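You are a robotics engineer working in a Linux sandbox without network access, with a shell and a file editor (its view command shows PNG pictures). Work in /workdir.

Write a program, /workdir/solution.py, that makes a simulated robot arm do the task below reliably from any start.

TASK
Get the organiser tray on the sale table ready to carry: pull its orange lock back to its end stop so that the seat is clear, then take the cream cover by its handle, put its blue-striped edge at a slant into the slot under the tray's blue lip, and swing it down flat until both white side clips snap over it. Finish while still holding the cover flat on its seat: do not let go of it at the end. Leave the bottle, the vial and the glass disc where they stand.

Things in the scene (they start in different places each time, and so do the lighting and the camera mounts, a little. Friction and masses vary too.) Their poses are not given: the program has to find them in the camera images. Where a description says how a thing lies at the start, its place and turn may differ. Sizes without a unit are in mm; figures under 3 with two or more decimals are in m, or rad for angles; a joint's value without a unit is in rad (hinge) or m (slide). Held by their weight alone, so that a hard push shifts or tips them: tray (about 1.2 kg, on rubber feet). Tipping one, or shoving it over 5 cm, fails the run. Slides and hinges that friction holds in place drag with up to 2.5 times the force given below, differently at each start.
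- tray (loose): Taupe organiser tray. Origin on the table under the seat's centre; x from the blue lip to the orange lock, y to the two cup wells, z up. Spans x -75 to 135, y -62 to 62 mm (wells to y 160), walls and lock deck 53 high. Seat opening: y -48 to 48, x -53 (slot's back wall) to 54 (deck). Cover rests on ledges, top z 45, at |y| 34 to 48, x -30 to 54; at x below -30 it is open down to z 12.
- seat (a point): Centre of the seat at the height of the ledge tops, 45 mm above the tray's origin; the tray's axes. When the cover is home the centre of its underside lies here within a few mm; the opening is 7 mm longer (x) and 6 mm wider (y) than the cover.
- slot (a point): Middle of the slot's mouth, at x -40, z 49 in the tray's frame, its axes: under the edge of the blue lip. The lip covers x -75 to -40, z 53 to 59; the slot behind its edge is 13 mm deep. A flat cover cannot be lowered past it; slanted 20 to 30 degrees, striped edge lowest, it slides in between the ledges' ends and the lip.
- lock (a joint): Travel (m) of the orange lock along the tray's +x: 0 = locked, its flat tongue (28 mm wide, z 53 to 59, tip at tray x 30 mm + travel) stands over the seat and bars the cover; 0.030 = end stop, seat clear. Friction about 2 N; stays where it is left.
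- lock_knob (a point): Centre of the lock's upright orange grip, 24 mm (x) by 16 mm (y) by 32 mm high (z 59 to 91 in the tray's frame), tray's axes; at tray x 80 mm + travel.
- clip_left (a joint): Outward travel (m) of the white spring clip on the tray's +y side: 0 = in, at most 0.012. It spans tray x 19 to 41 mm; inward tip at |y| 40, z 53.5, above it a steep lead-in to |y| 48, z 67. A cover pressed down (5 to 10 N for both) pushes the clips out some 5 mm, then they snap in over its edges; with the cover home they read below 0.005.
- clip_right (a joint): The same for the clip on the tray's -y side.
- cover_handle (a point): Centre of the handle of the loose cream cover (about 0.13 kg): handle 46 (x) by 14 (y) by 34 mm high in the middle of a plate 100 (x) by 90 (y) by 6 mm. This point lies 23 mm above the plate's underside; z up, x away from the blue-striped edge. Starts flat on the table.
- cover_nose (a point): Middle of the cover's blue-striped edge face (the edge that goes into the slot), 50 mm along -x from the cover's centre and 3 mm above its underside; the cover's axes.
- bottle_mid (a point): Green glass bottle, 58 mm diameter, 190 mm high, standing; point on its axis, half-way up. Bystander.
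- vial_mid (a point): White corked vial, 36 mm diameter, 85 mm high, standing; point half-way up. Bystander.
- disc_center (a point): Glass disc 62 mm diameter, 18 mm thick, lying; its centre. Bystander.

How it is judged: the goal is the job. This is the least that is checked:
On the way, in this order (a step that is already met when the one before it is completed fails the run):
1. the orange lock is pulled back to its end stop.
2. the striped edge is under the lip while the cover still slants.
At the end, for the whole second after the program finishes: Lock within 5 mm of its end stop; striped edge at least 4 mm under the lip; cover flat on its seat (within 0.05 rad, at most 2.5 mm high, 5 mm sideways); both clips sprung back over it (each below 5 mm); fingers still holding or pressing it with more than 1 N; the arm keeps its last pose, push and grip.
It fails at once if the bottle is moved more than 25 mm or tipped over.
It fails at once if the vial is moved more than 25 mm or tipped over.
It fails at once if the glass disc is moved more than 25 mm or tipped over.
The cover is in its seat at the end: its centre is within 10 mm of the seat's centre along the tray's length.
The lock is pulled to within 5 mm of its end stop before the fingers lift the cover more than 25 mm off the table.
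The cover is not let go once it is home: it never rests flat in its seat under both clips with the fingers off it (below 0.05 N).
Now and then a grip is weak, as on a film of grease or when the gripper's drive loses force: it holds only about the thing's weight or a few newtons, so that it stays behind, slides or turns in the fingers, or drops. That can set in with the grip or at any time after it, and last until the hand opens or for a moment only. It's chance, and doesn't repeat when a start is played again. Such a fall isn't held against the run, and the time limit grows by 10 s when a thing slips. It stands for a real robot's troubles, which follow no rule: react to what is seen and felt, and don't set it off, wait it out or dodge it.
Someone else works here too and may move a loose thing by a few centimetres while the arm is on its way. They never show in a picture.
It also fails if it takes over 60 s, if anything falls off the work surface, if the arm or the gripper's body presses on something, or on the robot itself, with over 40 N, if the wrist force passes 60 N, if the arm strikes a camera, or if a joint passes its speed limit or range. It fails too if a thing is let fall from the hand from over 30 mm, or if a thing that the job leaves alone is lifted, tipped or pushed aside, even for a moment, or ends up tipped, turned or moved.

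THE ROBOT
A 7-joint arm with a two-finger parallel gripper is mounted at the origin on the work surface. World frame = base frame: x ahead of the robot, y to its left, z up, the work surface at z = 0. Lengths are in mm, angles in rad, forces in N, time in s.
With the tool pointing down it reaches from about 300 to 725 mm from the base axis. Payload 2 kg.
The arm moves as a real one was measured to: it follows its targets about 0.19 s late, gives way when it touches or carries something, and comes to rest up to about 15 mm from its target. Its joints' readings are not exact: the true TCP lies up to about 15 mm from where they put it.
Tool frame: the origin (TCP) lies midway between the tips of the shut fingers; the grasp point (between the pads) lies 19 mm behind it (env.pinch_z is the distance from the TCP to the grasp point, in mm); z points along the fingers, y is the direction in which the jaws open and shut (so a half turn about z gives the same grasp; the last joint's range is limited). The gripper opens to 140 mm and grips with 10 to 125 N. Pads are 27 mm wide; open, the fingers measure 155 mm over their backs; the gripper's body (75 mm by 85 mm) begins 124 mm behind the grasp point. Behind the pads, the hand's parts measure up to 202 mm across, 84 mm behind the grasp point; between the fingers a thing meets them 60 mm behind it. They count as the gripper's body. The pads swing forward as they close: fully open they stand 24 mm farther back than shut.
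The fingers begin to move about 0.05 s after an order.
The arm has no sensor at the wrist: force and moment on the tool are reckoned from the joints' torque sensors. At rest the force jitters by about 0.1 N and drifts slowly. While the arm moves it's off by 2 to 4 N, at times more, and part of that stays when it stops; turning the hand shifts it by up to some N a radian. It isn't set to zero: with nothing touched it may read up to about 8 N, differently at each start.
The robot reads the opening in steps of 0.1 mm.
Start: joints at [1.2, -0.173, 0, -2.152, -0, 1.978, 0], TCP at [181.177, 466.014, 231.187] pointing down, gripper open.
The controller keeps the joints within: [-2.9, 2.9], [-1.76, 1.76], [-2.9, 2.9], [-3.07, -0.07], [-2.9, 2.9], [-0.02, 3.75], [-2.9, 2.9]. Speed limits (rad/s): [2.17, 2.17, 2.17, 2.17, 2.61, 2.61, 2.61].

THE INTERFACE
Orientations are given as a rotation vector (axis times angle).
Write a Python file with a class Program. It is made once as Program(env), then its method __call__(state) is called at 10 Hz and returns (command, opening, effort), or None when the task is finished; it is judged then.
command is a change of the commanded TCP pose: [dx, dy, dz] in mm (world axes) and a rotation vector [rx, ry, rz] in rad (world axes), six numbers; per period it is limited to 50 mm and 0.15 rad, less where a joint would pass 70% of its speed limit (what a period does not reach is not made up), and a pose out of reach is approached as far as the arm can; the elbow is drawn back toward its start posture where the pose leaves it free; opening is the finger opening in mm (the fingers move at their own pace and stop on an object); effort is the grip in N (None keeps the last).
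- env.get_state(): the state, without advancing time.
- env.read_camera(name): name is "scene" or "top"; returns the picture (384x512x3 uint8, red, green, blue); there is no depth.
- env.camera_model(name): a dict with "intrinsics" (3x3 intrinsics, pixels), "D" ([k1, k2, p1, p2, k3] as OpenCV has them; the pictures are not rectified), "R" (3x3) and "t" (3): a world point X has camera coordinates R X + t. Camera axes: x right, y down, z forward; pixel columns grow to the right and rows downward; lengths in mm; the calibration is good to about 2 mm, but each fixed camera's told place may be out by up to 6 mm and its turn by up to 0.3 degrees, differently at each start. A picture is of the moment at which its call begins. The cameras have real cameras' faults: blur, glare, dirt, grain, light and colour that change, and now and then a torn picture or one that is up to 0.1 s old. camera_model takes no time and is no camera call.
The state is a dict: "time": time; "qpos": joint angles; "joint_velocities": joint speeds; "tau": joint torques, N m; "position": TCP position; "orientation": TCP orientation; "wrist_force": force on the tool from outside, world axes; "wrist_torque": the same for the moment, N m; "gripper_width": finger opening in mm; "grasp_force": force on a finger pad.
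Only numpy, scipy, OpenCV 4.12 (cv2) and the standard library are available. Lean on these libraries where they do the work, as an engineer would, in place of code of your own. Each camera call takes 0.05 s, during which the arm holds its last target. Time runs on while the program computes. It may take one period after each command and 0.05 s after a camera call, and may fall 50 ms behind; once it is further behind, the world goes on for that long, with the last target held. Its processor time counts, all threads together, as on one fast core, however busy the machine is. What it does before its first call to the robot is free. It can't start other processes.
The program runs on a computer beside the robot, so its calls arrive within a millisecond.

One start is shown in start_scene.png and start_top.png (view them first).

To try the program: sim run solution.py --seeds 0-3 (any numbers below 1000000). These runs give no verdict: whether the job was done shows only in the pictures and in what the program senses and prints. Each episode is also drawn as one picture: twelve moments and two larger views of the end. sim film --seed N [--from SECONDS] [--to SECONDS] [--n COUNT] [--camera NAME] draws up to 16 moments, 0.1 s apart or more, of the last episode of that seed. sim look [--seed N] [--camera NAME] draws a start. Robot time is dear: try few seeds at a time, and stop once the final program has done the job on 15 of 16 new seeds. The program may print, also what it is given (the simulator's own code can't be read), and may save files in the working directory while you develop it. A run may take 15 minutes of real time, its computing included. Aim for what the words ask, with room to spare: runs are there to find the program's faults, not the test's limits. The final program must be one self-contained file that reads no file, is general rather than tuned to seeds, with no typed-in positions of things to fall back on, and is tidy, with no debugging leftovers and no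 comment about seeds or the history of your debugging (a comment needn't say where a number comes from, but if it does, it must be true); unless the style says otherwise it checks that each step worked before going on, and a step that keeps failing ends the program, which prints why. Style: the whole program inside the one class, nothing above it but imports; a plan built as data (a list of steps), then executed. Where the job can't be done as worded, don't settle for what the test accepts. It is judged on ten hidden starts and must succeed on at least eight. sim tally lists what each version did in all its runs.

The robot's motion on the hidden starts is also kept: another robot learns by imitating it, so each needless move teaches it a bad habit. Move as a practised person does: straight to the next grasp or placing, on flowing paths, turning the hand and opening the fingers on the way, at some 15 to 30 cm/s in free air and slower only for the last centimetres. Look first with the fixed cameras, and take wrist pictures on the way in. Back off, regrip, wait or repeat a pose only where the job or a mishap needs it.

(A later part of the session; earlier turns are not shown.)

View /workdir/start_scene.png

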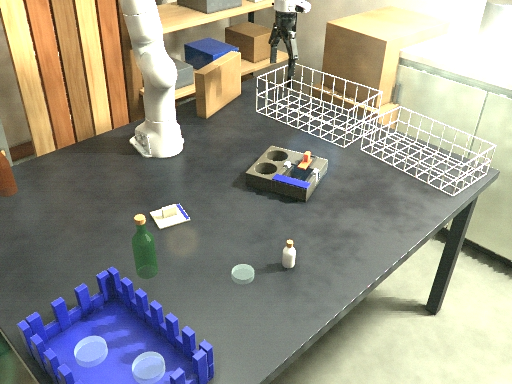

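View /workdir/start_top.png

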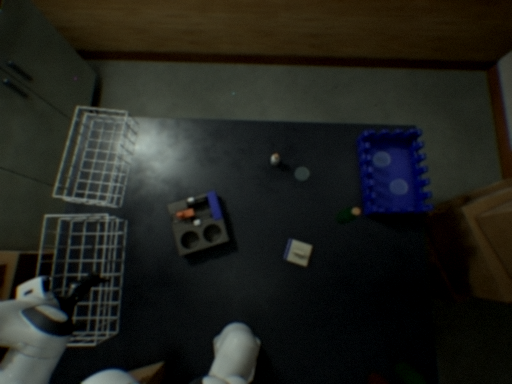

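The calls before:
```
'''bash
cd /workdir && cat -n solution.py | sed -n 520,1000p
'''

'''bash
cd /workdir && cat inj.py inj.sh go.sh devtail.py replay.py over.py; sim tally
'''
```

```text
   520	        self.place(name, T, sigmas)
   521	        found = [self.observe(cam, views[cam], name) for cam in sorted(views, reverse=True) * len(views)]
   522	        if not any(found[-len(views):]):
   523	            self.est, self.parent, self.cov, self.offsets = saved
   524	            return False
   525	        self.misses[name] = 0
   526	        return True
   527	
   528	    def refind(self, name, views, reach, swing):
   529	        """Searches the table round the last known pose of a thing that has moved."""
   530	        T = self.where(name)
   531	        T, score = self.search(name, views, self.apply(T, self.OUTLINE[name][0])[:2], reach,
   532	                               self.heading(T) + np.radians(np.arange(-swing, swing + 1, 8)))
   533	        return score > 0.35 and self.adopt(name, T, self.LYING, views)
   534	
   535	    def refind_in_hand(self, view):
   536	        """Tries the ways in which the cover may have turned and slid between the pads."""
   537	        hold, spread, tries = self.est["cover"], np.diag(np.square(self.SLID)), []
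   538	        for turn in np.linspace(-0.6, 0.6, 7):
   539	            self.est["cover"] = hold @ self.pose((0, 0, 24), (0, turn, 0)) @ self.pose((0, 0, -30))
   540	            guess = self.first_guess("scene", view, "cover", spread)
   541	            self.est["cover"] = self.est["cover"] @ self.pose(guess[:3], guess[3:])
   542	            *_, quality, _, motion = self.fit("scene", view, "cover", spread, np.zeros(6), alone=True)
   543	            tries.append((quality or 0, self.est["cover"] @ self.pose(motion[:3], motion[3:])))
   544	        quality, T = max(tries, key=lambda t: t[0])
   545	        if quality < self.GOOD_FIT["cover"] + 0.1:
   546	            self.est["cover"] = hold
   547	            return False
   548	        self.est["cover"] = T
   549	        self.loosen("cover", self.SLACK["held"])
   550	        return self.observe("scene", view, "cover")
   551	
   552	    def look(self, cam=None):
   553	        """Takes one picture, at most one for each command, and follows everything that shows in it."""
   554	        if self.looked:
   555	            return
   556	        self.looked = True
   557	        self.looks += 1
   558	        cam = cam or ("top" if self.looks % 3 == 0 else "scene")
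   559	        view = self.shoot(cam)
   560	        self.loosen("tray", (0.15, 0.15, 0, 0, 0, 0.001))
   561	        self.loosen("lock", (0.2, 0, 0, 0, 0, 0))
   562	        carried = "cover" in self.parent and not self.hooked()
   563	        if carried and self.weak_grip():
   564	            self.loosen("cover", self.SLACK["held"])
   565	        on_knob = self.knob_distance() < 25 and self.state["gripper_width"] < 40
   566	        for name in ("tray", "lock", "cover", "hand"):
   567	            if name == "lock" and on_knob or name == "hand" and cam == "top":
   568	                continue
   569	            found = self.observe(cam, view, name)
   570	            if found is False and name in self.OUTLINE and name not in self.parent:
   571	                found = self.refind(name, {cam: view}, 72, 24)
   572	            elif found is False and name == "cover" and carried and cam == "scene":
   573	                found = self.refind_in_hand(view)
   574	            if found is not None:
   575	                self.misses[name] = 0 if found else self.misses[name] + 1
   576	
   577	    def seen_slant(self):
   578	        """Which of a few slants, hinged in the slot, the cover looks most like in two fresh pictures."""
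   579	        slants, scores = (0, 0.09, 0.16, 0.25, 0.36, self.SLANT), 0
   580	        for _ in range(2):
   581	            view = self.shoot("scene")
   582	            poses = self.bodies("cover", np.zeros(6))
   583	            covers = [poses["tray"] @ self.slanted(slant, self.DEPTH, 0) for slant in slants]
   584	            scores += np.array([self.compare("scene", *view, "cover", {**poses, "cover": T})[2] or 0 for T in covers])
   585	        return slants[scores.argmax()]
   586	
   587	    # ------------------------------------------------------------------ motion
   588	
   589	    def force(self):
   590	        return self.state["wrist_force"] - self.tare
   591	
   592	    def as_read(self, hand):
   593	        """What the arm will read when the hand is truly at this pose."""
   594	        error = self.screws @ self.offsets
   595	        return np.linalg.inv(self.pose(error[:3], error[3:])) @ hand @ np.linalg.inv(self.est["hand"])
   596	
   597	    def gap(self, A, B):
   598	        """Shift and turn, in world axes, from pose B to pose A."""
   599	        return np.r_[A[:3, 3] - B[:3, 3], Rotation.from_matrix(A[:3, :3] @ B[:3, :3].T).as_rotvec()]
   600	
   601	    def moved(self, T, change):
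   602	        """A pose shifted and turned in world axes."""
   603	        return self.pose(T[:3, 3] + change[:3], change[3:]) @ self.pose(-T[:3, 3]) @ T
   604	
   605	    def period(self):
   606	        """Time since the last command."""
   607	        return float(np.clip(self.env.get_state()["time"] - self.history[-1][0] + 0.099, 0.1, 0.2))
   608	
   609	    def servo(self, reference, give=0.0, push=(0, 0, 0)):
   610	        """The command that follows a reference pose despite the joints' friction.
   611	
   612	        In contact the hand gives way by `give` mm for each newton that differs from the wanted push.
   613	        """
   614	        times = [t for t, _ in self.history]
   615	        past = np.array([self.gap(T, self.reading) for _, T in self.history])
   616	        due = self.state["time"] - self.LAG + np.linspace(-0.1, 0.1, 9)
   617	        error = np.array([np.interp(due, times, axis).mean() for axis in past.T])
   618	        error[:3] += give * (self.force() + push)
   619	        self.error = error
   620	        if not give and np.linalg.norm(self.force()) < 2.5:
   621	            self.free_bias = self.bias
   622	        limit = np.array([25, 25, 35, 0.06, 0.06, 0.06])
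   623	        self.bias = np.clip(self.bias + self.KI * self.period() * error, -limit, limit)
   624	        lean = np.r_[push, 0, 0, 0] / self.STIFFNESS
   625	        change = self.gap(self.moved(reference, self.bias + self.KP * error + lean), self.commanded)
   626	        change /= max(1, np.linalg.norm(change[:3]) / 49, np.linalg.norm(change[3:]) / 0.149)
   627	        self.reference, self.commanded = reference, self.moved(self.commanded, change)
   628	        now = self.env.get_state()["time"]
   629	        self.history = self.history[-7:] + [(now, self.history[-1][1]), (now + 0.099, reference)]
   630	        return change, self.opening, self.effort
   631	
   632	    def joint_seven(self, position, turn):
   633	        """Roughly the last joint's angle once the hand has gone to a position and turned about the vertical."""
   634	        (x0, y0), (x1, y1) = self.reading[:2, 3], position[:2]
   635	        return self.state["qpos"][6] + np.arctan2(y1, x1) - np.arctan2(y0, x0) - turn
   636	
   637	    def turn_to(self, goal):
   638	        """The shortest turn about the vertical to the goal's heading that the last joint's range allows."""
   639	        turn = (self.heading(goal) - self.heading(self.reference) + np.pi) % (2 * np.pi) - np.pi
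   640	        return min(turn + 2 * np.pi * np.arange(-1, 2),
   641	                   key=lambda t: abs(t) + 100 * max(0, abs(self.joint_seven(goal[:3, 3], t)) - 2.6))
   642	
   643	    def arc(self, start, goal, turn, up, entry):
   644	        """A path that rises from the start, crosses over, and comes down on the goal against the direction `up`.
   645	
   646	        Returns, for each of its points: the way so far, the position, the share of the turn made, and the top speed.
   647	        """
   648	        u = np.linspace(0, 1, 151)[:, None]
   649	        a, b = start[:3, 3], goal[:3, 3]
   650	        rise = min(entry + 12 + np.linalg.norm((b - a)[:2]) + 100 * turn, max(75, self.CRUISE_HEIGHT - b[2]))
   651	        over_b = b + rise * np.array(up)
   652	        over_a = np.r_[a[:2], max(a[2], min(over_b[2], self.CRUISE_HEIGHT))]
   653	        if a[2] > self.CRUISE_HEIGHT:   # already clear of everything
   654	            over_a += (over_b - over_a) * (0.25, 0.25, 0)
   655	        path = sum(comb(5, k) * u**k * (1 - u)**(5 - k) * p for k, p in enumerate((a, over_a, over_a, over_b, over_b, b)))
   656	        share = self.ease(np.clip((u[:, 0] - 0.1) / 0.76, 0, 1))
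   657	        paces = np.linalg.norm(np.diff(path, axis=0), axis=1), np.diff(share) * turn * self.SPEED / self.TURN_RATE
   658	        way = np.r_[0, np.cumsum(np.linalg.norm(paces, 6, axis=0) + 1e-6)]
   659	        bend = np.linalg.norm(np.gradient(np.gradient(path, way, axis=0), way, axis=0), axis=1)
   660	        speed = np.minimum(np.sqrt(self.ACCELERATION / (bend + 1e-6)), self.END_SPEED + self.EASE_IN * (way[-1] - way))
   661	        braking = np.minimum.accumulate((speed**2 + 2 * self.ACCELERATION * way)[::-1])[::-1]
   662	        return way, path, share, np.minimum(self.SPEED, np.sqrt(braking - 2 * self.ACCELERATION * way))
   663	
   664	    def travel(self, aim, entry, tolerance, retry, watch=lambda: None, up=(0, 0, 1), lead=(0, 0, 0)):
   665	        """Arcs over to the pose aim(), which may change on the way.
   666	
   667	        The last `entry` mm are only begun when the point `lead` of the hand's frame is, and looks like
   668	        staying, within `tolerance` (along, across the jaws) of its line. Returns the trouble that
   669	        watch() reports, or its own with `retry` as the step to go on with.
   670	        """
   671	        start, goal = self.reference, self.as_read(aim())
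   672	        turn = self.turn_to(goal)
   673	        index, speed, left, deadline = 0.0, 0.0, np.inf, self.state["time"] + 10
   674	        aside = np.zeros(2)
   675	        while self.state["time"] < deadline:
   676	            if left < 160 or self.state["time"] > self.shot_time + 0.22:
   677	                self.look()
   678	            if trouble := watch():
   679	                return trouble
   680	            dt, latest = self.period(), self.as_read(aim())
   681	            miss, shift = self.apply(latest, lead) - self.apply(self.reading, lead), self.gap(latest, goal)
   682	            above, across = -miss @ up, latest[:3, 1]
   683	            before, aside = aside, np.array([np.cross(across, up), across]) @ miss / tolerance
   684	            low = left < 60 and above < entry + 8
   685	            if low and above < entry and np.linalg.norm(shift[:3]) > 10:
   686	                return "the goal has moved", retry
   687	            if not low:
   688	                self.tare = np.array(self.state["wrist_force"])
   689	            elif self.force()[2] > 6:
   690	                return None if above < 5 else ("met something on the way down", retry)
   691	            if left < 0.01 and above < 4:
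   692	                return None
   693	            goal = self.moved(goal, shift / max(1, np.linalg.norm(shift[:3]) / (100 * dt)))
   694	            rest = self.gap(goal, self.pose(turn=(0, 0, turn)) @ start)[3:]
   695	            way, path, share, limit = self.arc(start, goal, np.hypot(turn, np.linalg.norm(rest)), up, entry)
   696	            done = np.interp(index, np.arange(len(way)), way)
   697	            speed = min(speed + self.ACCELERATION * dt, np.interp(done + speed * dt / 2, way, limit))
   698	            waiting = left > entry - 4 and np.abs([aside, 2 * aside - before]).max() > 1
   699	            done = min(done + speed * dt, max(done, way[-1] - entry * waiting))
   700	            index, left = np.interp(done, way, np.arange(len(way))), way[-1] - done
   701	            turned = np.interp(done, way, share)
   702	            reference = self.pose(turn=turned * rest) @ self.pose(turn=(0, 0, turned * turn)) @ start
   703	            reference[:3, 3] = [np.interp(done, way, axis) for axis in path.T]
   704	            yield self.servo(reference)
   705	        return "the arm did not get there", retry
   706	
   707	    @staticmethod
   708	    def ease(s):
   709	        return s * (0.3 + 0.7 * s * (3 - 2 * s))
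   710	
   711	    def glide(self, aim, seconds, give=0.0, push=lambda s: (0, 0, 0), until=lambda: False):
   712	        """Follows aim(s) as s eases from 0 to 1, blending in from the present reference.
   713	
   714	        Stops early once until() holds, and returns whether it did.
   715	        """
   716	        offset, progress = self.gap(self.reference, self.as_read(aim(0))), 0.0
   717	        while progress < 1:
   718	            self.look()
   719	            if until():
   720	                return True
   721	            progress = min(1, progress + self.period() / seconds)
   722	            s = self.ease(progress)
   723	            yield self.servo(self.moved(self.as_read(aim(s)), (1 - s) * offset), give, push(s))
   724	        return until()
   725	
   726	    # ------------------------------------------------------------------- steps
   727	
   728	    def relative(self, name, other):
   729	        return np.linalg.inv(self.where(other)) @ self.where(name)
   730	
   731	    def knob_distance(self):
   732	        return np.linalg.norm(self.relative("hand", "lock")[:3, 3] - self.GRIPS["lock"][0])
   733	
   734	    def weak_grip(self):
   735	        return self.state["grasp_force"] < 0.3 * self.effort
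   736	
   737	    def slanted(self, slant, depth, lift):
   738	        """The cover's pose in the tray's frame: its edge `depth` past the ledges' ends, `lift` clear of them."""
   739	        return self.pose(self.LEDGE_END, (0, -slant, 0)) @ self.pose((50 - depth, 0, lift))
   740	
   741	    def seating(self):
   742	        """The cover's slant, depth, lift (see slanted) and sideways offset as now estimated."""
   743	        T = self.relative("cover", "tray")
   744	        x, y, z = self.apply(np.linalg.inv(T), self.LEDGE_END)
   745	        return np.arcsin(T[2, 0]), x + 50, -z, -y
   746	
   747	    def hand_for(self, slant, depth, lift, hold=None):
   748	        """The hand's pose that puts the cover, held at `hold`, at a slanted pose."""
   749	        hold = self.est["cover"] if hold is None else hold
   750	        return self.where("tray") @ self.slanted(slant, depth, lift) @ np.linalg.inv(hold)
   751	
   752	    def hooked(self):
   753	        """Whether the striped edge is in the seat and under the lip."""
   754	        x, y, z = self.apply(self.relative("cover", "tray"), self.NOSE)
   755	        return -65 < x < -40 and abs(y) < 10 and 22 < z < 54
   756	
   757	    def find(self, name):
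   758	        """Searches the whole work area for the tray or the cover."""
   759	        views = {cam: self.shoot(cam) for cam in self.CAMERAS}
   760	        for cam in ("top", "scene"):
   761	            T, score = self.search(name, {cam: views[cam]}, *self.WORK_AREA, np.radians(np.arange(0, 360, 12)))
   762	            if name == "cover":
   763	                T, _ = self.search(name, views, T[:2, 3], 24, self.quarter_turns(T))
   764	            if score > 0.45 and self.adopt(name, T, self.LYING, views):
   765	                return None
   766	        yield self.servo(self.reference)
   767	        return f"the {name} is not to be seen", self.step
   768	
   769	    def quarter_turns(self, T):
   770	        """Headings that the nearly square cover is easily mistaken between."""
   771	        return self.heading(T) + np.radians([a + b for a in range(0, 360, 90) for b in (-4, 4)])
   772	
   773	    def reach(self, name):
   774	        """Brings the open fingers down on both sides of the lock's knob or the cover's handle."""
   775	        def turning(grasp):
   776	            goal = self.where(name) @ grasp
   777	            turn = self.turn_to(goal)
   778	            cost = abs(turn) + 10 * max(0, abs(self.joint_seven(goal[:3, 3], turn)) - 2.5)
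   779	            seat = self.where("tray")
   780	            onward = (self.heading(seat) - self.heading(self.where(name)) + np.pi) % (2 * np.pi) - np.pi
   781	            return cost + min(abs(t) + 100 * max(0, abs(self.joint_seven(seat[:3, 3], turn + t)) - 2.4)
   782	                              for t in onward + 2 * np.pi * np.arange(-1, 2))
   783	
   784	        def watch():
   785	            if name == "cover" and self.knob_distance() > 70 and self.est["lock"][0, 3] < self.LOCK_TRAVEL - 4:
   786	                return "the lock is not at its end stop", "reach lock"
   787	            if name == "cover" and self.misses["cover"] >= 6:
   788	                return "the cover is out of sight", "look for cover"
   789	
   790	        point, _, self.effort = self.GRIPS[name]
   791	        self.grasp = min((self.pose(point, (np.pi, 0, 0)), self.pose(point, (0, np.pi, 0))), key=turning)
   792	        yield from self.let_go()
   793	        miss = self.gap(self.where(name) @ self.grasp, self.where("hand"))
   794	        if np.linalg.norm(miss[:3]) < 9 and np.linalg.norm(miss[3:]) < 0.15:   # already round it
   795	            yield from self.glide(lambda s: self.where(name) @ self.grasp, 0.3)
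   796	            return None
   797	        return (yield from self.travel(lambda: self.where(name) @ self.grasp, 30, (9, 9), self.step, watch,
   798	                                       self.where(name)[:3, 2]))
   799	
   800	    def let_go(self):
   801	        self.opening = self.OPENING
   802	        if "cover" in self.parent:
   803	            self.place("cover", self.where("cover"), self.NUDGED)
   804	        for _ in range(4):
   805	            if self.state["gripper_width"] < 19:
   806	                yield self.servo(self.reference)
   807	
   808	    def grip(self, name):
   809	        self.opening = 0
   810	        for _ in range(8):
   811	            width = self.state["gripper_width"]
   812	            yield self.servo(self.reference, give=0.5)
   813	            if width < self.OPENING - 5 and width - self.state["gripper_width"] < 4:
   814	                break
   815	        if abs(self.state["gripper_width"] - self.GRIPS[name][1] + 1) > 4.5:
   816	            return f"the fingers closed to {self.state['gripper_width']:.0f} mm", f"reach {name}"
   817	        # The pads have centred the thing between them.
   818	        inside, free = np.linalg.inv(self.grasp), np.inf
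   819	        if name == "lock":
   820	            self.loosen("tray", (0.3, 0.5, 0, 0, 0, 0.003))
   821	            self.constrain("hand", "lock", self.grasp, (free, 1, free, free, free, free))
   822	            return None
   823	        self.loosen("cover", (0.5, 4, 0, 0, 0, 0.04))
   824	        self.constrain("cover", "hand", inside, (free, 0.3, free, free, free, 0.004))
   825	        self.look("scene")
   826	        if self.where("cover")[2, 3] < 1:
   827	            self.clear_spot = self.where("cover")
   828	        self.attach_cover()
   829	        self.loosen("cover", (0.3, 0.3, 0.3, 0.02, 0.005, 0))
   830	        self.constrain("cover", "hand", inside, (free, 0.3, free, 0.004, free, free))
   831	        self.first_hold, self.weak_since, self.misses["cover"] = self.est["cover"], None, 0
   832	        return None
   833	
   834	    def pull_lock(self):
   835	        """Draws the knob to its end stop, bearing down on it so that the tray does not slide along."""
   836	        def arrived():
   837	            nonlocal came
   838	            step = self.gap(self.reading, start)[:3] @ along - came
   839	            came += step
   840	            self.est["lock"] = self.pose((min(self.est["lock"][0, 3] + step, self.LOCK_TRAVEL), 0, 0))
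   841	            self.loosen("tray", (0.7, 0.4, 0, 0, 0, 0.004))
   842	            return came > needed + 2.5 or came > needed - 4 and (step < 0.5 or -self.force() @ along > 8)
   843	
   844	        def aim(s):
   845	            return self.pose(s * (needed + 4) * along) @ hand
   846	
   847	        def push(s):
   848	            return 2 * along - (0, 0, 20 * min(1, 0.6 + 3 * s))
   849	
   850	        hand, start, along = self.where("hand"), self.reading, self.where("tray")[:3, 0]
   851	        needed, came = self.LOCK_TRAVEL - np.clip(self.est["lock"][0, 3], 0, self.LOCK_TRAVEL - 4), 0.0
   852	        if not (yield from self.glide(aim, 0.9, 0.2, push, arrived)):
   853	            yield from self.glide(lambda s: aim(1), 0.6, 0.2, lambda s: push(1), arrived)
   854	        self.settle()
   855	        yield self.servo(self.reference)
   856	        self.loosen("lock", (8, 0, 0, 0, 0, 0))   # the knob may have slipped; the next pictures will tell
   857	        if came < needed - 8 or self.state["gripper_width"] < 7:
   858	            return "the knob has stuck or slipped out", "reach lock"
   859	
   860	    def settle(self):
   861	        """Stops pushing: the hand's present pose becomes the reference."""
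   862	        self.bias, self.reference, self.error = self.free_bias, self.reading, np.zeros(6)
   863	        self.history = [(t, self.reading) for t, _ in self.history]
   864	
   865	    def dropped(self):
   866	        if self.state["gripper_width"] < 7:
   867	            return "the cover has slipped out", "look for cover"
   868	
   869	    def slipping(self):
   870	        """Whether the grip has lost its force, or the cover has slid or turned far in it."""
   871	        now = self.state["time"]
   872	        self.weak_since = (self.weak_since or now) if self.weak_grip() else None
   873	        slip = self.log(np.linalg.inv(self.first_hold) @ self.est["cover"])
   874	        return (bool(self.weak_since) and (now > self.weak_since + 0.25 or self.where("cover")[2, 3] < 15)
   875	                or np.linalg.norm(slip[:3]) > 12 or np.linalg.norm(slip[3:]) > 0.3 or self.misses["cover"] > 5)
   876	
   877	    def carry_cover(self):
   878	        def watch():
   879	            return self.dropped() or self.slipping() and ("the grip is giving way", "set cover down")
   880	
   881	        if self.hooked():   # it has been picked up in the slot
   882	            return None
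   883	        return (yield from self.travel(lambda: self.hand_for(self.SLANT, -2, 4), 10, (4.5, 2.5), "back out", watch,
   884	                                       lead=self.apply(self.est["cover"], self.NOSE)))
   885	
   886	    def slide_in(self):
   887	        """Moves the cover along its slant until the striped edge is deep under the lip."""
   888	        def aim(s):
   889	            return self.hand_for(self.SLANT, first + s * (self.DEPTH + 1 - first), 3 - 1.5 * s, hold)
   890	
   891	        def stopped():
   892	            return self.dropped() or np.linalg.norm(self.force()) > 8
   893	
   894	        first, hold = self.seating()[1], self.est["cover"]
   895	        if not (yield from self.glide(aim, 0.7, give=0.6, until=stopped)):
   896	            yield from self.glide(lambda s: aim(1), 0.9, give=0.6,
   897	                                  until=lambda: stopped() or self.seating()[1] > self.DEPTH - 2.5)
   898	        slant, depth, _, _ = self.seating()
   899	        if not (self.hooked() and depth > self.DEPTH - 4.5 and slant > 0.2):
   900	            remedy = "grip afresh" if self.slipping() and self.hooked() else "back out"
   901	            return self.dropped() or (f"the edge is only {depth:.0f} mm past the ledges", remedy)
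   902	
   903	    def swing_down(self):
   904	        """Pivots the cover on the ledges' ends and presses it past the clips."""
   905	        def aim(s):
   906	            return self.hand_for((1 - s) * first, self.DEPTH, 1 - 2 * s, hold)
   907	
   908	        def press(force):
   909	            return self.where("tray")[:3, :3] @ (-2, 0, -force)
   910	
   911	        first, hold = self.seating()[0], self.est["cover"]
   912	        yield from self.glide(aim, 1.1, give=0.6, push=lambda s: press(10 * s**3), until=self.dropped)
   913	        yield from self.glide(lambda s: aim(1), 0.45, give=0.6, push=lambda s: press(10 + 5 * s), until=self.dropped)
   914	        if self.dropped() or self.seen_slant() == 0 and self.hooked():
   915	            return self.dropped()
   916	        yield from self.glide(lambda s: aim(1), 1.0, give=0.6, push=lambda s: press(15 + 12 * s), until=self.dropped)
   917	        slant = self.seen_slant()
   918	        if self.dropped() or slant == 0 and self.hooked():
   919	            return self.dropped()
   920	        self.est["cover"] = np.linalg.inv(self.where("hand")) @ self.where("tray") @ self.slanted(slant, self.DEPTH, 0)
   921	        self.loosen("cover", (2, 0, 1, 0, 0.03, 0))
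   922	        return "the cover does not lie flat", "grip afresh" if self.slipping() else "back out"
   923	
   924	    # ---------------------------------------------------------------- remedies
   925	
   926	    def back_out(self):
   927	        """Draws the striped edge out of the slot and off the tray's walls."""
   928	        self.settle()
   929	        slant, depth, lift, _ = self.seating()
   930	        if self.hooked():
   931	            def snagged():
   932	                return self.force()[2] < -4 or np.linalg.norm(self.error[3:]) > 0.06
   933	
   934	            if (yield from self.glide(lambda s: self.hand_for(slant + s * (self.SLANT - slant), depth, 1), 1.5,
   935	                                      give=0.6, until=snagged)):
   936	                return "the clips are holding the cover", "swing down"
   937	            yield from self.glide(lambda s: self.hand_for(self.SLANT, depth - s * (depth + 4), 3), 0.8, give=0.6)
   938	            yield from self.glide(lambda s: self.hand_for(self.SLANT, -4, 3), 0.6, give=0.6,
   939	                                  until=lambda: self.seating()[1] < 1)
   940	        self.loosen("hand", (2, 2, 2, 0, 0, 0))
   941	        return self.dropped()
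   942	
   943	    def grip_afresh(self):
   944	        """Lets the cover rest in the slot, and takes its handle again."""
   945	        self.settle()
   946	        yield from self.let_go()
   947	        yield from self.glide(lambda s: self.where("cover") @ self.grasp, 1.2, give=0.3)
   948	        return (yield from self.grip("cover"))
   949	
   950	    def set_down(self):
   951	        """Puts the cover back where it lay, so that it can be gripped anew."""
   952	        quarters = np.round((self.heading(self.where("cover")) - self.heading(self.clear_spot)) / (np.pi / 2))
   953	        spot = self.clear_spot @ self.pose(turn=(0, 0, quarters * np.pi / 2))
   954	        if self.where("cover")[2, 3] < 15 and np.linalg.norm(self.gap(self.where("cover"), spot)[:2]) < 15:
   955	            self.settle()
   956	            yield from self.glide(lambda s: spot @ np.linalg.inv(self.first_hold), 0.4, give=0.3)
   957	        else:
   958	            trouble = yield from self.travel(lambda: spot @ np.linalg.inv(self.est["cover"]), 45, (12, 12), "reach cover",
   959	                                             self.dropped)
   960	            if self.dropped() or trouble and self.where("cover")[2, 3] > 45:
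   961	                return self.dropped() or (trouble[0], self.step)
   962	        self.place("cover", spot, self.LYING)
   963	        self.misses["cover"] = 0
   964	        return None
   965	
   966	    def look_for_cover(self):
   967	        """Finds the cover after a fall: on the table below, or else anywhere, with the arm out of the way."""
   968	        T = self.where("cover")
   969	        self.place("cover", self.pose((*T[:2, 3], 0), (0, 0, self.heading(T))), self.LYING)
   970	        self.opening = self.OPENING
   971	        for _ in range(4):
   972	            yield self.servo(self.reference)
   973	        if self.refind("cover", {"scene": self.shoot("scene")}, 140, 40) and self.clear_of_tray():
   974	            return None
   975	        above = self.pose(self.lookout, (0, 0, self.heading(self.reference))) @ self.pose(turn=(np.pi, 0, 0))
   976	        yield from self.travel(lambda: above, 0, (20, 20), None)
   977	        views = {cam: self.shoot(cam) for cam in self.CAMERAS}
   978	        T, _ = self.search("cover", {"top": views["top"]}, *self.WORK_AREA, np.radians(np.arange(0, 360, 12)), 25)
   979	        T, _ = max((self.search("cover", views, T[:2, 3], 32, self.quarter_turns(T), floor) for floor in range(0, 61, 12)),
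   980	                   key=lambda match: match[1])
   981	        if not self.adopt("cover", T, self.TUMBLED, views) or self.where("cover")[2, 2] < 0.7:
   982	            return "the cover is not to be seen with its handle up", None
   983	
   984	    def clear_of_tray(self):
   985	        x, y, _ = self.relative("cover", "tray")[:3, 3]
   986	        return not (-120 < x < 180 and -107 < y < 205)
```

```text
Dev=Program
class Program(Dev):
    n=0
    def __call__(s,st):
        carry=s.step=='carry cover'
        if FAULT=='weak' and carry and s.n<6 and (s.n or np.linalg.norm((s.where('cover')-s.clear_spot)[:2,3])>120): s.n+=1; st=dict(st,grasp_force=5.); s.weak_grip=lambda:s.step=='carry cover' and s.n<4 or s.step=='set cover down' and not s.__dict__.update(n=9) and False
        if FAULT=='tray' and (s.n==0 and s.step=='reach lock' and s.knob_distance()<90 or s.n==1 and carry and s.seating()[2]<60 and abs(s.seating()[3])<20 and s.seating()[0]>.4):
            s.n+=1; s.est['tray']=s.est['tray']@s.pose((18,-20,0),(0,0,.08))
        if FAULT=='side' and s.n==0 and carry:
            s.n=1; s.slanted=lambda *a:s.pose((0,7,0))@Base.slanted(s,*a)
        if FAULT=='side' and s.n==1 and s.step=='back out': s.n=2; del s.slanted
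        if FAULT=='lock' and s.n==0: s.n=1; s.LOCK_TRAVEL=17
        if FAULT=='lock' and s.n==1 and s.step=='reach cover': s.n=2; s.LOCK_TRAVEL=30; s.est['lock']=s.pose((30,0,0))
        if FAULT=='side' and s.n==0 and 0: pass
        if s.n==0 and carry:
            a=s.seating()
            if FAULT=='fallseat' and a[2]<24 and a[0]>.4 and abs(a[3])<10 or FAULT=='falltable' and s.where('cover')[2,3]>3: s.n=1; s.dropped=lambda:(s.__dict__.pop('dropped'),('injected fall','look for cover'))[1]
        if FAULT=='doubt' and s.n==0:
            s.n=1; k=[0]
            def f(): k[0]+=1; return .09 if k[0]<3 else Base.seen_slant(s)
            s.seen_slant=f
        r=Dev.__call__(s,st)
        if r is None: return r
        go={'droptable':carry and s.where('cover')[2,3]>8,'dropseat':carry and s.seating()[2]<18 and s.seating()[0]>.4 and abs(s.seating()[3])<10,'dropslot':s.step=='slide in' and s.seating()[1]>14}.get(FAULT)
        if (go or s.n) and go is not None and s.n<1: s.n+=1; s.k=0
        if go is not None and s.n and s.k<2: s.k+=1; return r[0],20,r[2]
        return r
cd /workdir; (echo "FAULT='$1'"; cat inj.py) > /tmp/x.py; echo "### $1"; ./go.sh $2 /tmp/x.py
#!/bin/bash
cd /workdir; cat solution.py devtail.py $2 > dev.py; sim run dev.py --seeds $1 > run.log; python3 - <<'F'
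import re,os
t=open('run.log').read()
for blk in re.split(r'(?m)^(?=seed \d+: )',t):
    m=re.match(r'seed (\d+): ',blk); n=re.search(r'data/r_\d+_\d+.pkl',blk)
    if m and n: os.rename(n[0],'data/run%s.pkl'%m[1])
print(re.sub(r'\s*data/r_\S+|  printed:\n|\(forces smoothed.*?\)','',t))
F

Base=Program
import pickle,time,os
class Program(Base):
    def __init__(s,env):
        s.L=[];s.O=[];s.pics=[];s.raw=env
        class E:
            get_state=staticmethod(env.get_state); camera_model=staticmethod(env.camera_model)
            @staticmethod
            def read_camera(c):
                s.last=env.read_camera(c); return s.last
        Base.__init__(s,E)
    def shoot(s,cam):
        v=Base.shoot(s,cam)
        s.pics.append(dict(cam=cam,img=s.last,seen=np.packbits(v[1]>0),state=s.state,step=s.step,faces=s.faces['hand'])); return v
    def fit(s,*a,**k):
        r=Base.fit(s,*a,**k); s.q=r[2]; s.ev=r; return r
    def observe(s,cam,view,name):
        r=Base.observe(s,cam,view,name)
        s.O.append((s.state['time'],cam,name,r,s.q))
        s.pics[-1].update(est={k:v.copy() for k,v in s.est.items()},w={n:s.where(n).copy() for n in('tray','lock','cover','hand')},cov=s.cov.copy(),off=s.offsets.copy(),parent=dict(s.parent))
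        s.pics[-1].setdefault('q',{})[name]=s.q
        return r
    def __call__(s,st):
        t=time.process_time(); r=None
        try: r=Base.__call__(s,st)
        except Exception:
            import traceback; print(traceback.format_exc())
        s.L.append(dict(t=st['time'],step=s.step,state=st,ref=s.reference,err=getattr(s,'error',np.zeros(6)),bias=s.bias,F=s.force(),seat=s.seating(),lock=s.est['lock'][0,3],cpu=time.process_time()-t,
            w={n:s.where(n).copy() for n in('tray','lock','cover','hand')},reading=s.reading,cmd=r,inhand=s.relative('cover','hand')))
        if r is None:
            s.shoot('scene'); s.pics[-1].update({k:v for k,v in s.pics[-2].items() if k in('est','w')},q={})
            for p in s.pics: p['img']=cv2.imencode('.jpg',p['img'],[cv2.IMWRITE_JPEG_QUALITY,97,cv2.IMWRITE_JPEG_SAMPLING_FACTOR,cv2.IMWRITE_JPEG_SAMPLING_FACTOR_444])[1]; p.pop('cov',0)
            n='data/r_%d_%d.pkl'%(time.time_ns(),os.getpid()); pickle.dump(dict(L=s.L,O=s.O,pics=s.pics,K=s.K,cams={c:s.raw.camera_model(c) for c in s.K}),open(n,'wb')); print(n)
        return r
import os; os.environ['OPENBLAS_NUM_THREADS']='1'
import pickle,numpy as np,sys
from solution import Program
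np.set_printoptions(precision=1,suppress=True,linewidth=200)
def mk(n,**kw):
    d=pickle.load(open(f'data/run{n}.pkl','rb'))
    class E:
        i=0
        def get_state(s): return d['pics'][s.i]['state']
        def camera_model(s,c): return d['cams'][c]
        def read_camera(s,c): p=d['pics'][s.i]; assert p['cam']==c; s.i+=1; return p['img'] if p['img'].ndim==3 else __import__('cv2').imdecode(p['img'],1)
    P=type('Q',(Program,),kw)(E()); st=d['pics'][0]['state']; P.reading=P.pose(st['position'],st['orientation'])
    for n in('tray','cover'): list(P.find(n))
    return P,d
if __name__=='__main__':
  for n in sys.argv[1:]:
    P,d=mk(n); print('seed',n)
    while P.env.i<len(d['pics'])-1 and d['pics'][P.env.i]['state']['time']<float(os.environ.get('T',6)):
        p=d['pics'][P.env.i]; P.looked=False;P.look(p['cam']); x=''
        if p['cam']=='top':
            P.env.i-=1; v=P.shoot('top'); C=np.diag([6,6,0.1,0,0,0])**2.
            L,ev,q,_=P.fit('top',v,'hand',C,np.zeros(6))
            if q: S=C@np.linalg.inv(np.eye(6)+L@C); x=f"top hand q {q:.2f} d {P.where('hand')[:3,:3]@(S@ev)[:3]} sd {np.sqrt(np.diag(S))[:2]}"
        H=P.sensitivity('hand',P.where('lock')@P.pose((80,0,68)))-P.sensitivity('lock',P.where('lock')@P.pose((80,0,68)))
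        print('%.2f'%p['state']['time'],p['step'],P.where('hand')[:3,3]-P.reading[:3,3],P.relative('hand','lock')[:3,3],np.sqrt(np.diag(H@P.cov@H.T))[:3],x)
import pickle,sys,numpy as np,cv2
from solution import Program
d=pickle.load(open(f'data/run{sys.argv[1]}.pkl','rb'))
for p in d['pics']:
    if p['img'].ndim<3: p['img']=cv2.imdecode(p['img'],1)
t0,t1=float(sys.argv[2]),float(sys.argv[3]); cam=sys.argv[4] if len(sys.argv)>4 else 'scene'
P=Program.__new__(Program);P.build_models();P.K=d['K']
ps=[p for p in d['pics'] if t0<=p['state']['time']<=t1 and p['cam']==cam and 'est' in p]
ps=[ps[i] for i in np.unique(np.linspace(0,len(ps)-1,12).round().astype(int))]
ims=[]
for p in ps:
    P.est=p['est'];P.faces['hand']=p['faces']
    u,v=P.pixels(cam,p['w']['hand'],(0,0,0)).astype(int); u=np.clip(u,55,457);v=np.clip(v,55,330)
    win=(u-55,v-55,u+55,v+45)
    im=cv2.resize(p['img'][win[1]:win[3],win[0]:win[2]],None,fx=4,fy=4,interpolation=cv2.INTER_CUBIC)
    lab,_,pa,_=P.render(cam,p['w'],win)
    body=np.array([{None:0,'tray':1,'lock':2,'cover':3,'hand':4}[x[0]] for x in pa])[lab]
    seen=np.unpackbits(p['seen']).reshape(384,512)[win[1]:win[3],win[0]:win[2]].repeat(4,0).repeat(4,1)
    e=(body!=np.roll(body,1,0))|(body!=np.roll(body,1,1)); im[e]=(0,255,0)
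    e=(seen!=np.roll(seen,1,0))|(seen!=np.roll(seen,1,1)); im[e]=(255,0,0)
    cv2.putText(im,'%.2f '%p['state']['time']+' '.join('%s%.2f'%(k[0],v) for k,v in p['q'].items() if v is not None),(3,16),0,.55,(255,255,0),2)
    ims.append(im)
while len(ims)%4: ims.append(ims[0]*0)
cv2.imwrite('pics/z.png',np.vstack([np.hstack(ims[i:i+4]) for i in range(0,len(ims),4)])[...,::-1])
versions 1-8: 38 runs
version 9, dev.py: 6 runs, on seeds 6-11; peak wrist force 20 N, highest fall 0 mm, largest shift of a thing to be left alone 0 mm
version 10, dev.py: 1 runs, on seeds 12; peak wrist force 13 N, highest fall 0 mm, largest shift of a thing to be left alone 0 mm
version 11, dev.py: 1 runs, on seeds 13; peak wrist force 19 N, highest fall 0 mm, largest shift of a thing to be left alone 0 mm
version 12, dev.py: 1 runs, on seeds 14; peak wrist force 12 N, highest fall 0 mm, largest shift of a thing to be left alone 0 mm
version 13, dev.py: 1 runs, on seeds 15; peak wrist force 19 N, highest fall 0 mm, largest shift of a thing to be left alone 0 mm
version 14, dev.py: 1 runs, on seeds 16; peak wrist force 24 N, highest fall 3 mm, largest shift of a thing to be left alone 0 mm
version 15, dev.py: 1 runs, on seeds 17; peak wrist force 24 N, highest fall 0 mm, largest shift of a thing to be left alone 0 mm
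version 16, dev.py: 1 runs, on seeds 16; peak wrist force 32 N, highest fall 9 mm, largest shift of a thing to be left alone 0 mm
version 17, dev.py: 1 runs, on seeds 18; peak wrist force 57 N, highest fall 10 mm, largest shift of a thing to be left alone 0 mm
version 18, dev.py: 1 runs, on seeds 19; peak wrist force 16 N, highest fall 0 mm, largest shift of a thing to be left alone 0 mm
version 19, dev.py: 1 runs, on seeds 20; peak wrist force 17 N, highest fall 0 mm, largest shift of a thing to be left alone 0 mm
version 20, dev.py: 1 runs, on seeds 21; peak wrist force 14 N, highest fall 27 mm, largest shift of a thing to be left alone 0 mm
The program as it stands hasn't run.
```

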